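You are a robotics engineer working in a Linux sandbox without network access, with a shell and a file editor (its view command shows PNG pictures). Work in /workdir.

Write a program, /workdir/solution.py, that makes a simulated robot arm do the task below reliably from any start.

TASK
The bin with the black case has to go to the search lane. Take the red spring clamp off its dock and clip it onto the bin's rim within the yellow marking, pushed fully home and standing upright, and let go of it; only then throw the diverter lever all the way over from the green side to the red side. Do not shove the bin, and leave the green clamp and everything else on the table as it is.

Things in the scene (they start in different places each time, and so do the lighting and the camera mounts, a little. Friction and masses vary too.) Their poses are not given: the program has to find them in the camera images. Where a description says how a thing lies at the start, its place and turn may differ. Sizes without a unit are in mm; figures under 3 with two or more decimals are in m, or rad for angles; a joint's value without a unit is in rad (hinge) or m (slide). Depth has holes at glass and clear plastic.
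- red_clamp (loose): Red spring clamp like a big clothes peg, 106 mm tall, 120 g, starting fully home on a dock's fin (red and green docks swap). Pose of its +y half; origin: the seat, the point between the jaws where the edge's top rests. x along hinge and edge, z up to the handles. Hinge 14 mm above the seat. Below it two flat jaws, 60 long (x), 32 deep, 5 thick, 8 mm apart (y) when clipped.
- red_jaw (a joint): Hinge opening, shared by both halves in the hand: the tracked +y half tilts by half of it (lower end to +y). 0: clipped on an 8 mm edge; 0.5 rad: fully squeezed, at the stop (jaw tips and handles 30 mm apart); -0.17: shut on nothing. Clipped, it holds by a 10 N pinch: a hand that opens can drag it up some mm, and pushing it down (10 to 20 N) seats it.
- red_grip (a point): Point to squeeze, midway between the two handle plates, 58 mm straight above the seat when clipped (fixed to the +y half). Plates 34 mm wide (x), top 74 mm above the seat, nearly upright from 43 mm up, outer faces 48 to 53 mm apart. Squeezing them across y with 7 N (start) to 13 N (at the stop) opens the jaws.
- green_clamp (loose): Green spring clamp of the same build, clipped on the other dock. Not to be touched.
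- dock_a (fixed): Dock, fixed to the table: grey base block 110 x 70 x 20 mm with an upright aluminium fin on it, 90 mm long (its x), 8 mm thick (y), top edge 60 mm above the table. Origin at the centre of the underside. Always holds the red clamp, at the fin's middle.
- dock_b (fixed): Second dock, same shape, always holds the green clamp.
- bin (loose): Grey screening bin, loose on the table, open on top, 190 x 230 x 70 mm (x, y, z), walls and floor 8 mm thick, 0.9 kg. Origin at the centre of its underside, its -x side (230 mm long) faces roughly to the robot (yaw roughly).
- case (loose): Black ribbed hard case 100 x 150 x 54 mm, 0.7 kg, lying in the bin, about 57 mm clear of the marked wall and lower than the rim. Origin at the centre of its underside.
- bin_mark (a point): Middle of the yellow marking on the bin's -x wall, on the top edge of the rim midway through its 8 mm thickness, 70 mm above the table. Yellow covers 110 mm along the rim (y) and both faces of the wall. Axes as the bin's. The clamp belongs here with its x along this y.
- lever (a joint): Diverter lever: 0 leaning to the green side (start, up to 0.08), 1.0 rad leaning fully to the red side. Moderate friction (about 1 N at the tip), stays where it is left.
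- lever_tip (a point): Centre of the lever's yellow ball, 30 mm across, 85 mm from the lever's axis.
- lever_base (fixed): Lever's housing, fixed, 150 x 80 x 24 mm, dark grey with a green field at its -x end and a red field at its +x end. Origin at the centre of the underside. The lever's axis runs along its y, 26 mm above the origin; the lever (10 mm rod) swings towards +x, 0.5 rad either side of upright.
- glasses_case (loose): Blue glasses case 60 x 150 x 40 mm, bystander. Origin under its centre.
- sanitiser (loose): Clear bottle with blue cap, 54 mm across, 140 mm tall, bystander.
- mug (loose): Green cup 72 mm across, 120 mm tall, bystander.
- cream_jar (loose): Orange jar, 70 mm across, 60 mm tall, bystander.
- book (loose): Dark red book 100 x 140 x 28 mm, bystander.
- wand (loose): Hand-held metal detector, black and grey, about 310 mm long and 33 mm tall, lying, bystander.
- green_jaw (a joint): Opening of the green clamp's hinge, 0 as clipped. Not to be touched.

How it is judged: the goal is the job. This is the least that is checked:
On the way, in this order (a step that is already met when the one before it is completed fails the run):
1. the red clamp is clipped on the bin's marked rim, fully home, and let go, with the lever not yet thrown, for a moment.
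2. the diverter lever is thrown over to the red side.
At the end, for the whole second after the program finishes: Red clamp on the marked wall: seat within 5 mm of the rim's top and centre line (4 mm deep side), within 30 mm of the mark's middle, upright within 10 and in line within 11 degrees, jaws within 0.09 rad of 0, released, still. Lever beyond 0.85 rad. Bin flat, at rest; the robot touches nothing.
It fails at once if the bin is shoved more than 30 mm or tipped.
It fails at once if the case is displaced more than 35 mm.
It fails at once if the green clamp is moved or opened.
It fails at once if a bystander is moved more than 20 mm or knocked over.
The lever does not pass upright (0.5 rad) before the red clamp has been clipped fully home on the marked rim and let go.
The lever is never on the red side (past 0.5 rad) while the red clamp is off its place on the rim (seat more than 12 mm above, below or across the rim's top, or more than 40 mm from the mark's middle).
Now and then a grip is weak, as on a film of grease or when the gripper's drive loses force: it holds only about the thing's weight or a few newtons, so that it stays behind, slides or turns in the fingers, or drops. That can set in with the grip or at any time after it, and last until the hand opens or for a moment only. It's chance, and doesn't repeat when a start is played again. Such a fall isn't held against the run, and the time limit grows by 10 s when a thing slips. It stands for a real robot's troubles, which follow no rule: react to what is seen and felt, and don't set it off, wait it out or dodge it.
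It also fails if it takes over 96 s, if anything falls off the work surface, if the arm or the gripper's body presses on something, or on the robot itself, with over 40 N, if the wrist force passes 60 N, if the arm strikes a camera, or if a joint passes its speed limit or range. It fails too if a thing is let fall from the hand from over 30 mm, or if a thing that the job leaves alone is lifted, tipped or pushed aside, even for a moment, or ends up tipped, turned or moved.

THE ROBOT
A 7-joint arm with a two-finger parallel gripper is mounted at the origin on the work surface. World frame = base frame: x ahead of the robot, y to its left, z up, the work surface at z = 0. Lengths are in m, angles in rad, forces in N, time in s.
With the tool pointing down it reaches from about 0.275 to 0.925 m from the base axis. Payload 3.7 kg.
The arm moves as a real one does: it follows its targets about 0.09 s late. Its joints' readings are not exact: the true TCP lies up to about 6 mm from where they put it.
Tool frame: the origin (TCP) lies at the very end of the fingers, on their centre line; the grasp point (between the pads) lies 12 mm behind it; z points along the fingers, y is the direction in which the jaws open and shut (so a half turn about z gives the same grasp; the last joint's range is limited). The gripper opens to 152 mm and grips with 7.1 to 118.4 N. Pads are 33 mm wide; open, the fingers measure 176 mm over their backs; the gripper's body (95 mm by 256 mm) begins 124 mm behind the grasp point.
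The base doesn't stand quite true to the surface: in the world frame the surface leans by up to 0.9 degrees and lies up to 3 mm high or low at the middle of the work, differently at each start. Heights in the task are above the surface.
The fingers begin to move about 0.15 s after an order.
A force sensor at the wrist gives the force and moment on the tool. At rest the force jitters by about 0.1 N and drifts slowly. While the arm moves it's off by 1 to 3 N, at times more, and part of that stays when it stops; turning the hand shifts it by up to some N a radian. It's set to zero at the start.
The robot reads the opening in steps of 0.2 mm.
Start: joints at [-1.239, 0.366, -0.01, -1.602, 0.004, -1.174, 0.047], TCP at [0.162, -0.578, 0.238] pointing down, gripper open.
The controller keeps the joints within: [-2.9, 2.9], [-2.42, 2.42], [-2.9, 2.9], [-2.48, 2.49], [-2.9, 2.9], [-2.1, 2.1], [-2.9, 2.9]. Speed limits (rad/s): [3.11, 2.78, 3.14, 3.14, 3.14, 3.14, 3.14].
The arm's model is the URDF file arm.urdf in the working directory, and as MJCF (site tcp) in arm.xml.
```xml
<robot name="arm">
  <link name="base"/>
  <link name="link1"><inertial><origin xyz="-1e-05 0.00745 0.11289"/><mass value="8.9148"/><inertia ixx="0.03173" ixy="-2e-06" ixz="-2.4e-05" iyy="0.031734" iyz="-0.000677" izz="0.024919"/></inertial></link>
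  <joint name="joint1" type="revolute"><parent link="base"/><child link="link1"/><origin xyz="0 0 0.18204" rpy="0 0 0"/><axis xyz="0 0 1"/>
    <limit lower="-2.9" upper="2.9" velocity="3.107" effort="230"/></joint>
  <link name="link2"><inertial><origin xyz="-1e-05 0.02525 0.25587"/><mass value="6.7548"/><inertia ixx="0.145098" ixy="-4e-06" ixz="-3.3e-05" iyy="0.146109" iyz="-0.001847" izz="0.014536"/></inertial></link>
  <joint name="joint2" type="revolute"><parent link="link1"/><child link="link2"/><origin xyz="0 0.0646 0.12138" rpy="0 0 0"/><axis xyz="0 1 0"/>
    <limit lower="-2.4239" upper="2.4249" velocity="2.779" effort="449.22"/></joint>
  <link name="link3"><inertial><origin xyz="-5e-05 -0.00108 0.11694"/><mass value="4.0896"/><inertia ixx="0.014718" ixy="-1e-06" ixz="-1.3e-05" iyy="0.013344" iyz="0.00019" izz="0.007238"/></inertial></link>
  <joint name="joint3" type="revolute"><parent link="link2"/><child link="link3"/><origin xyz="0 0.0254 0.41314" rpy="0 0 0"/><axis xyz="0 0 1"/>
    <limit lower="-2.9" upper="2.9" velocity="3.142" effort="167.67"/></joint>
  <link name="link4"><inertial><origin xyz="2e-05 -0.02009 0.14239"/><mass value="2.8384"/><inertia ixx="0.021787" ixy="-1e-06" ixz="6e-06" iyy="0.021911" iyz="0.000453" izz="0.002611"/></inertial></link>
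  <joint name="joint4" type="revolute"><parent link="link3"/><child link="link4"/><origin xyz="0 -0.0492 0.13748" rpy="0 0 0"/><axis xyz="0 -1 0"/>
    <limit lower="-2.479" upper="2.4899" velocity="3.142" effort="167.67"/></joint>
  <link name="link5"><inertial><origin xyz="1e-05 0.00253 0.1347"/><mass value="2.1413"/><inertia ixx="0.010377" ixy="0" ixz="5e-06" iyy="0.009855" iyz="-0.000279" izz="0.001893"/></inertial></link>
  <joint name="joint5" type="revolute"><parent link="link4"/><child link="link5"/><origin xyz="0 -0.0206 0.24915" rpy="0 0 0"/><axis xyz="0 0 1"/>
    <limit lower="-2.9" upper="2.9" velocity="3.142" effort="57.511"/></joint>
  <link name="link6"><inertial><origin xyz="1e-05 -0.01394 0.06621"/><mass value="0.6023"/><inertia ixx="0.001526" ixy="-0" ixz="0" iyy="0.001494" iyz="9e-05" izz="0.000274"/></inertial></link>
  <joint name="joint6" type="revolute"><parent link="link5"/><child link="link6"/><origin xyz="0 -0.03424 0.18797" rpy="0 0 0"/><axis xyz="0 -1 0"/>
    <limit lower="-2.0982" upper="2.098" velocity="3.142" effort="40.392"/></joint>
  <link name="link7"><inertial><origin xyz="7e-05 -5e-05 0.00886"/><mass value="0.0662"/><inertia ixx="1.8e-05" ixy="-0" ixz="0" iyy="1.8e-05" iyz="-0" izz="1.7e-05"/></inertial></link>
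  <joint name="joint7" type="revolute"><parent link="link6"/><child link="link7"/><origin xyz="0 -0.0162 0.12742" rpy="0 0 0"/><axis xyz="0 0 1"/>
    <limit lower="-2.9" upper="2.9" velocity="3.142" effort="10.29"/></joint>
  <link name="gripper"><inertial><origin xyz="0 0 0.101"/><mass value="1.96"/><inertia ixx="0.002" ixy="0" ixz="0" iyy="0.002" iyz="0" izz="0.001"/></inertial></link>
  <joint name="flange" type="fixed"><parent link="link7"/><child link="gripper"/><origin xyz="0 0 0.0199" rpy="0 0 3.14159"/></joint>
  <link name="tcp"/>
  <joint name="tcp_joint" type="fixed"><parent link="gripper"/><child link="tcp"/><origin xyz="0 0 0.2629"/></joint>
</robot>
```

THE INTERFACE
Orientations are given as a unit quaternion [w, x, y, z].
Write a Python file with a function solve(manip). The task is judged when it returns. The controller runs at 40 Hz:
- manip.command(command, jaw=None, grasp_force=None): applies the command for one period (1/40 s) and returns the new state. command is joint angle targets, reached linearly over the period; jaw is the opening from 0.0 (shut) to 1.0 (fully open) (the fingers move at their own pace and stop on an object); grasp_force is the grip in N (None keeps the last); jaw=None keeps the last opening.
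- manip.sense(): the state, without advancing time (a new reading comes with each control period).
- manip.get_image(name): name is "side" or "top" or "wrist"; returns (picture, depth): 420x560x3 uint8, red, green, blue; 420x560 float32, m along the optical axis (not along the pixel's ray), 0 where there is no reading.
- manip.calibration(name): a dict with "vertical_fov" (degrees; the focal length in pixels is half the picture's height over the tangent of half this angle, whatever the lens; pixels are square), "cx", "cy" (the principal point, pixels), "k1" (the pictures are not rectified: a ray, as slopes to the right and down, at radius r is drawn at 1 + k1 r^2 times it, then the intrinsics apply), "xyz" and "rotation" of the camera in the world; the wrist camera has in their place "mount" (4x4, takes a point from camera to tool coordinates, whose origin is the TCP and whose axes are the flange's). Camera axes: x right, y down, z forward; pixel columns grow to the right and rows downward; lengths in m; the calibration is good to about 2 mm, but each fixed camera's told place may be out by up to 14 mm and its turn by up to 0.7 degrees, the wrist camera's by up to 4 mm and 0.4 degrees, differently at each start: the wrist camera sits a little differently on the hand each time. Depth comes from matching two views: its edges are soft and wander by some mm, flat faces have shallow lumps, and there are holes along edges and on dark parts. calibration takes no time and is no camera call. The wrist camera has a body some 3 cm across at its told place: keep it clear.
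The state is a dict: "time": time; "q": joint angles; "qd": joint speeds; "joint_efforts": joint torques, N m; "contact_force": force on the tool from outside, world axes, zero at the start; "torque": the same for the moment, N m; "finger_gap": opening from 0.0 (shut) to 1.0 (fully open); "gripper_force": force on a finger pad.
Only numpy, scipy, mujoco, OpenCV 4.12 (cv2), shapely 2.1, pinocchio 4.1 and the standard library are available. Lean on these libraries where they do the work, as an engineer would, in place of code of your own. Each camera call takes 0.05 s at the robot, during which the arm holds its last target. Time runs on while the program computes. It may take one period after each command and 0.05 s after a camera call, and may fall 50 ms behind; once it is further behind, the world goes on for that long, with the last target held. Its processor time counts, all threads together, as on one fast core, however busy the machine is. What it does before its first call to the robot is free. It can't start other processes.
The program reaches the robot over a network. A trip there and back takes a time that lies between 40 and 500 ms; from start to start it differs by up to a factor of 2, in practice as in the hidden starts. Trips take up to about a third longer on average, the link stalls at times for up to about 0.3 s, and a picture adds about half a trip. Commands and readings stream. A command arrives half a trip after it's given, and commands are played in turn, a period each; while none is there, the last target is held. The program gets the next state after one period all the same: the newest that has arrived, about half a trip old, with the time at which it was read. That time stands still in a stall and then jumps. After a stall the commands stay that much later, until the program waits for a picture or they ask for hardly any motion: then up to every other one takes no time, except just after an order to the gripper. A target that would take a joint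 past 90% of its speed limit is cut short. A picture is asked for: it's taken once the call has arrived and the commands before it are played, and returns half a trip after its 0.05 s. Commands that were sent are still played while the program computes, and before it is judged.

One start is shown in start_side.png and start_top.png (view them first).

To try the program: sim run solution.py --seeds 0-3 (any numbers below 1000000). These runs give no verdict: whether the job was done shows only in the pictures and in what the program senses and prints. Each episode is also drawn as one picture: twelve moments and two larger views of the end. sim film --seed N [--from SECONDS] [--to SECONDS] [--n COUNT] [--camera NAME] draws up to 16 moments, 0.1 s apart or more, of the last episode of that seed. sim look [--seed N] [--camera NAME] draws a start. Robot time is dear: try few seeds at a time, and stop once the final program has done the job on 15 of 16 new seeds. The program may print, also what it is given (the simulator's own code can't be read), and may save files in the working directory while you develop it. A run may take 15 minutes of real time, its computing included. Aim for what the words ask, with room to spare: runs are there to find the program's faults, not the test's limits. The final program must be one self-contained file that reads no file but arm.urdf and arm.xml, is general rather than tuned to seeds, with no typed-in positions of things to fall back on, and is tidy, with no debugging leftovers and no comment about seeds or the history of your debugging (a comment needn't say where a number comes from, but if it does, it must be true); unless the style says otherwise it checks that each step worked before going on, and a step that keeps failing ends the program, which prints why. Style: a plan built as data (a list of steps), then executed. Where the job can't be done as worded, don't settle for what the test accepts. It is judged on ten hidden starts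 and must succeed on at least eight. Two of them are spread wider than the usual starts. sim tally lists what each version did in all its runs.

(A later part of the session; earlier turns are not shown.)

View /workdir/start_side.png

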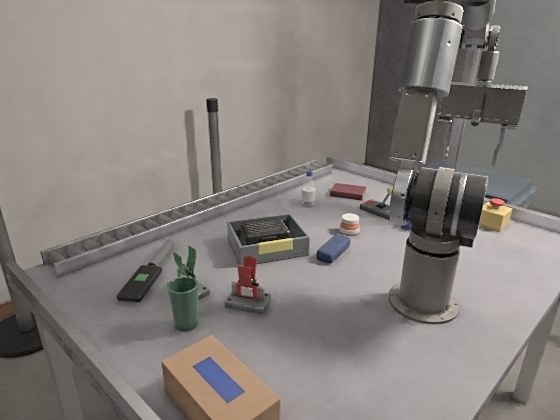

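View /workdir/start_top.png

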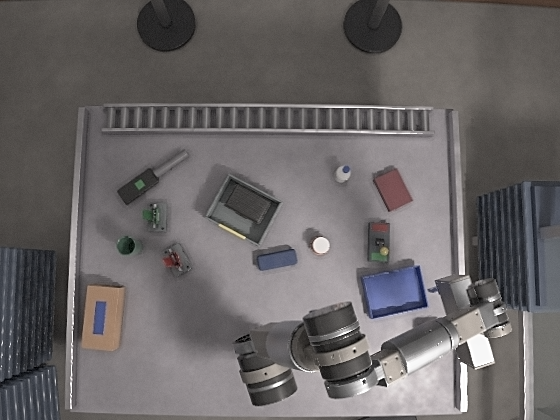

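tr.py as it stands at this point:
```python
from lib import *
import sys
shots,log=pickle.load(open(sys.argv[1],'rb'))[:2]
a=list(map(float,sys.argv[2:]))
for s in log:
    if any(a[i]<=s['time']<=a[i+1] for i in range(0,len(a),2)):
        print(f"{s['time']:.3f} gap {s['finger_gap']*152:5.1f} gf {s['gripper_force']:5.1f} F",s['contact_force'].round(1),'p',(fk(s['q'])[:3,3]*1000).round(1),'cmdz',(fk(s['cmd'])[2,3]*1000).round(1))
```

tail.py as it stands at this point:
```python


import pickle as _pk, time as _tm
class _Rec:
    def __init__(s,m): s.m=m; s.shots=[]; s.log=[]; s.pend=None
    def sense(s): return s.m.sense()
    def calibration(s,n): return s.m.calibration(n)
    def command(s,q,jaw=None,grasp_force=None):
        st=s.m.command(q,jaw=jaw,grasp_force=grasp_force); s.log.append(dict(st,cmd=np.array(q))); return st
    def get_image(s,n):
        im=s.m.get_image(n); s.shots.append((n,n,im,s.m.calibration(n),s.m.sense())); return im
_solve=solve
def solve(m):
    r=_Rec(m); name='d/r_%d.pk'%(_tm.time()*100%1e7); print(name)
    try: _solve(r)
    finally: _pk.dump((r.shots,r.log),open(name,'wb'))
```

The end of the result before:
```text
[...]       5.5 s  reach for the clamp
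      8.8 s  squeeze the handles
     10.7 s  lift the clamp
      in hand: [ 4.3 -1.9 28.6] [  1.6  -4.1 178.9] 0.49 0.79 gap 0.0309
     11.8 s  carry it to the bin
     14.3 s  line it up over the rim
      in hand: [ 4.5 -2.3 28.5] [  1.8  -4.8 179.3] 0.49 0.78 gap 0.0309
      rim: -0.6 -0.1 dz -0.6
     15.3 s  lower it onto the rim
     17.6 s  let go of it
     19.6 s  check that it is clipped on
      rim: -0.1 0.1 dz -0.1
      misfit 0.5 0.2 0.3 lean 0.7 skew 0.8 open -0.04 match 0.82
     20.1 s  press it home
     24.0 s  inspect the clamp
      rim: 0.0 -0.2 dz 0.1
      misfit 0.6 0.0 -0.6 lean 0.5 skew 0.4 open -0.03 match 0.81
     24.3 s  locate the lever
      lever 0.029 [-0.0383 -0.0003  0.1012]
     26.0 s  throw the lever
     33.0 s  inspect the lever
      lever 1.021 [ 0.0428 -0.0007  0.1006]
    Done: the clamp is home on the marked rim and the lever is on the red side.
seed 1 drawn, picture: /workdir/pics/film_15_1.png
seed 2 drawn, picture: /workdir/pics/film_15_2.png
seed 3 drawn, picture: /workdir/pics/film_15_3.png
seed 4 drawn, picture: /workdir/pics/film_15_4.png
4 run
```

View /workdir/pics/film_15_2.png

```bash
cd /workdir; sed -i "s/name='d\/r_%d.pk'%(_tm.time()\*100%1e7)/name='d\/r_%d.pk'%(abs(m.calibration('top')['xyz'][0])*1e7%1e5)/" tail.py; python tr.py d/r_1610499.pk 9.3 11.4 | awk 'NR%3==0'
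```

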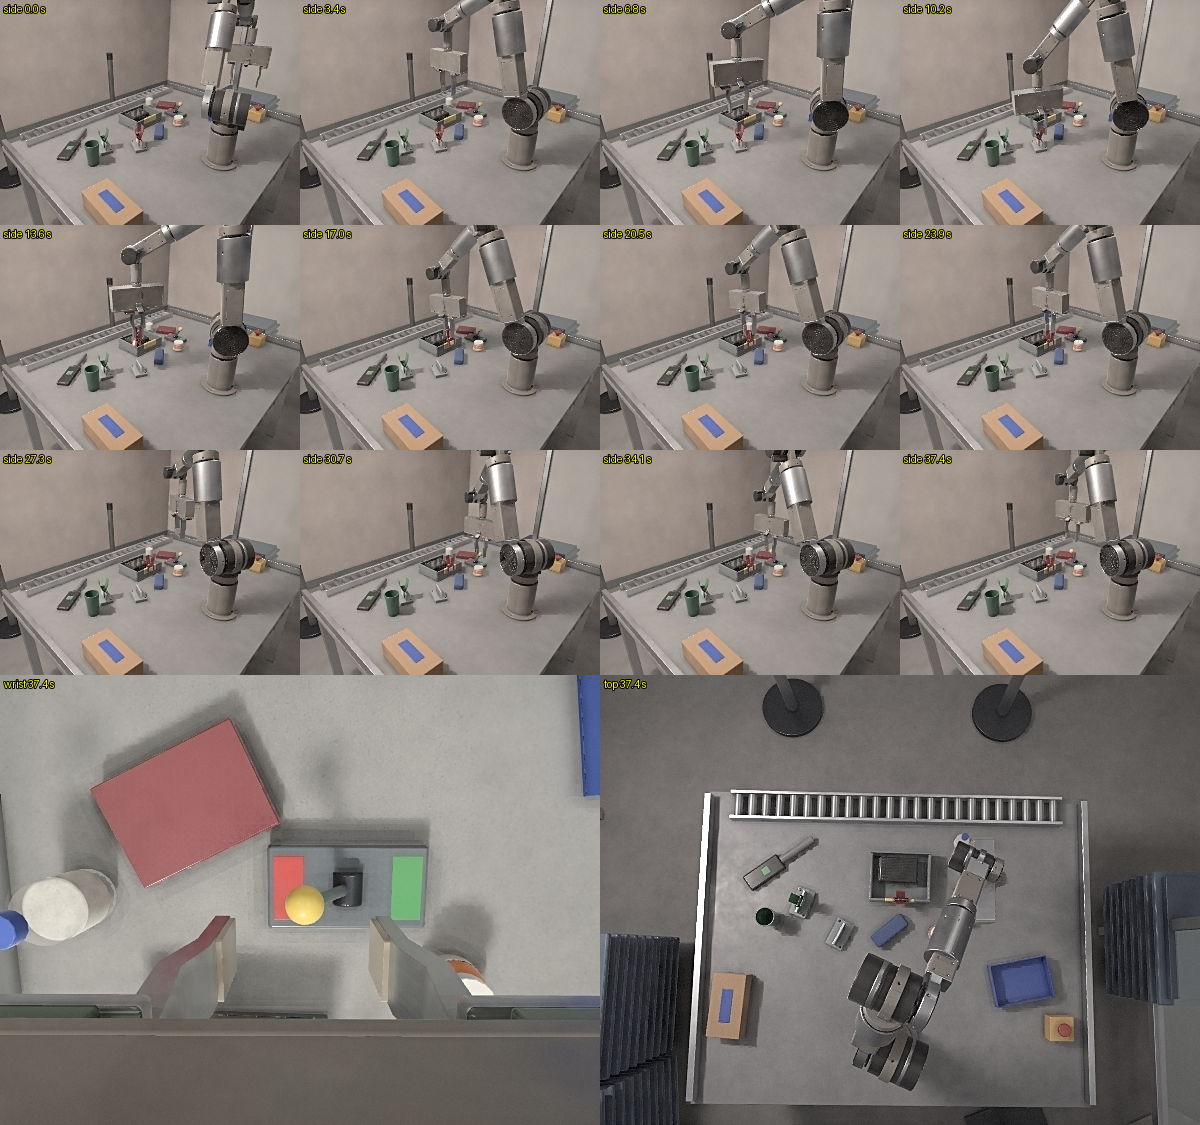

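```text
9.367 gap  41.1 gf  12.6 F [-2.   5.6 -0.9] p [455.9 352.7  96.5] cmdz 99.5
9.442 gap  38.9 gf  13.5 F [-2.2  5.9 -0.8] p [456.4 353.1  97.7] cmdz 100.2
9.517 gap  36.7 gf  14.3 F [-2.   5.8 -1. ] p [456.7 353.3  98.7] cmdz 100.5
9.583 gap  34.7 gf  14.9 F [-2.1  6.4 -0.7] p [456.8 353.4  99.5] cmdz 100.5
9.658 gap  32.5 gf  15.7 F [-2.1  5.6 -0.7] p [457.  353.6 100.3] cmdz 100.5
9.742 gap  31.1 gf  25.0 F [-1.7  6.  -0.4] p [457.1 353.7 100.6] cmdz 100.5
9.817 gap  31.1 gf  25.0 F [-1.8  6.1 -0.9] p [457.1 353.7 100.6] cmdz 100.5
9.883 gap  31.1 gf  25.0 F [-1.9  6.  -0.8] p [457.1 353.7 100.6] cmdz 100.5
9.958 gap  31.1 gf  25.0 F [-2.7  6.4 -1.1] p [457.1 353.7 100.6] cmdz 100.5
10.042 gap  31.1 gf  25.0 F [-1.8  5.9 -1. ] p [457.4 353.4 100.7] cmdz 100.5
10.117 gap  31.1 gf  25.0 F [-2.   5.9 -1.2] p [457.4 353.4 100.7] cmdz 100.5
10.183 gap  31.1 gf  25.0 F [-1.9  6.1 -0.9] p [457.4 353.4 100.7] cmdz 100.5
10.242 gap  31.1 gf  25.0 F [-1.8  5.9 -0.9] p [457.4 353.4 100.7] cmdz 100.6
10.342 gap  31.1 gf  25.0 F [-1.7  5.9 -1.1] p [457.4 353.4 100.6] cmdz 102.0
10.417 gap  31.1 gf  25.0 F [-1.8  6.1 -1.1] p [457.4 353.4 100.6] cmdz 105.5
10.483 gap  31.1 gf  25.0 F [-1.4  5.7 -1.1] p [457.2 353.2 100.8] cmdz 111.2
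10.567 gap  31.1 gf  25.0 F [-1.9  6.1 -3.1] p [457.1 353.2 102.8] cmdz 118.3
10.625 gap  31.1 gf  25.0 F [-0.5  5.2 -3.6] p [457.1 353.1 106. ] cmdz 125.5
10.717 gap  31.1 gf  25.0 F [-2.5  5.1 -1.1] p [457.2 353.3 114. ] cmdz 131.8
10.783 gap  31.1 gf  25.0 F [-1.6  7.9 -1.3] p [457.5 353.6 120.9] cmdz 136.1
10.867 gap  31.1 gf  25.0 F [-3.3  6.1 -0.5] p [457.7 353.9 128.8] cmdz 138.1
10.925 gap  31.1 gf  25.0 F [-1.5  5.8 -0.4] p [457.8 354.  133.5] cmdz 138.5
11.000 gap  31.1 gf  25.0 F [-1.9  5.1 -0. ] p [457.9 354.1 137.6] cmdz 138.5
11.083 gap  31.1 gf  25.0 F [-2.3  6.1  0.1] p [457.8 354.  139.4] cmdz 138.5
11.167 gap  31.1 gf  25.0 F [-1.5  5.8 -1.3] p [457.6 353.8 139.4] cmdz 138.5
```

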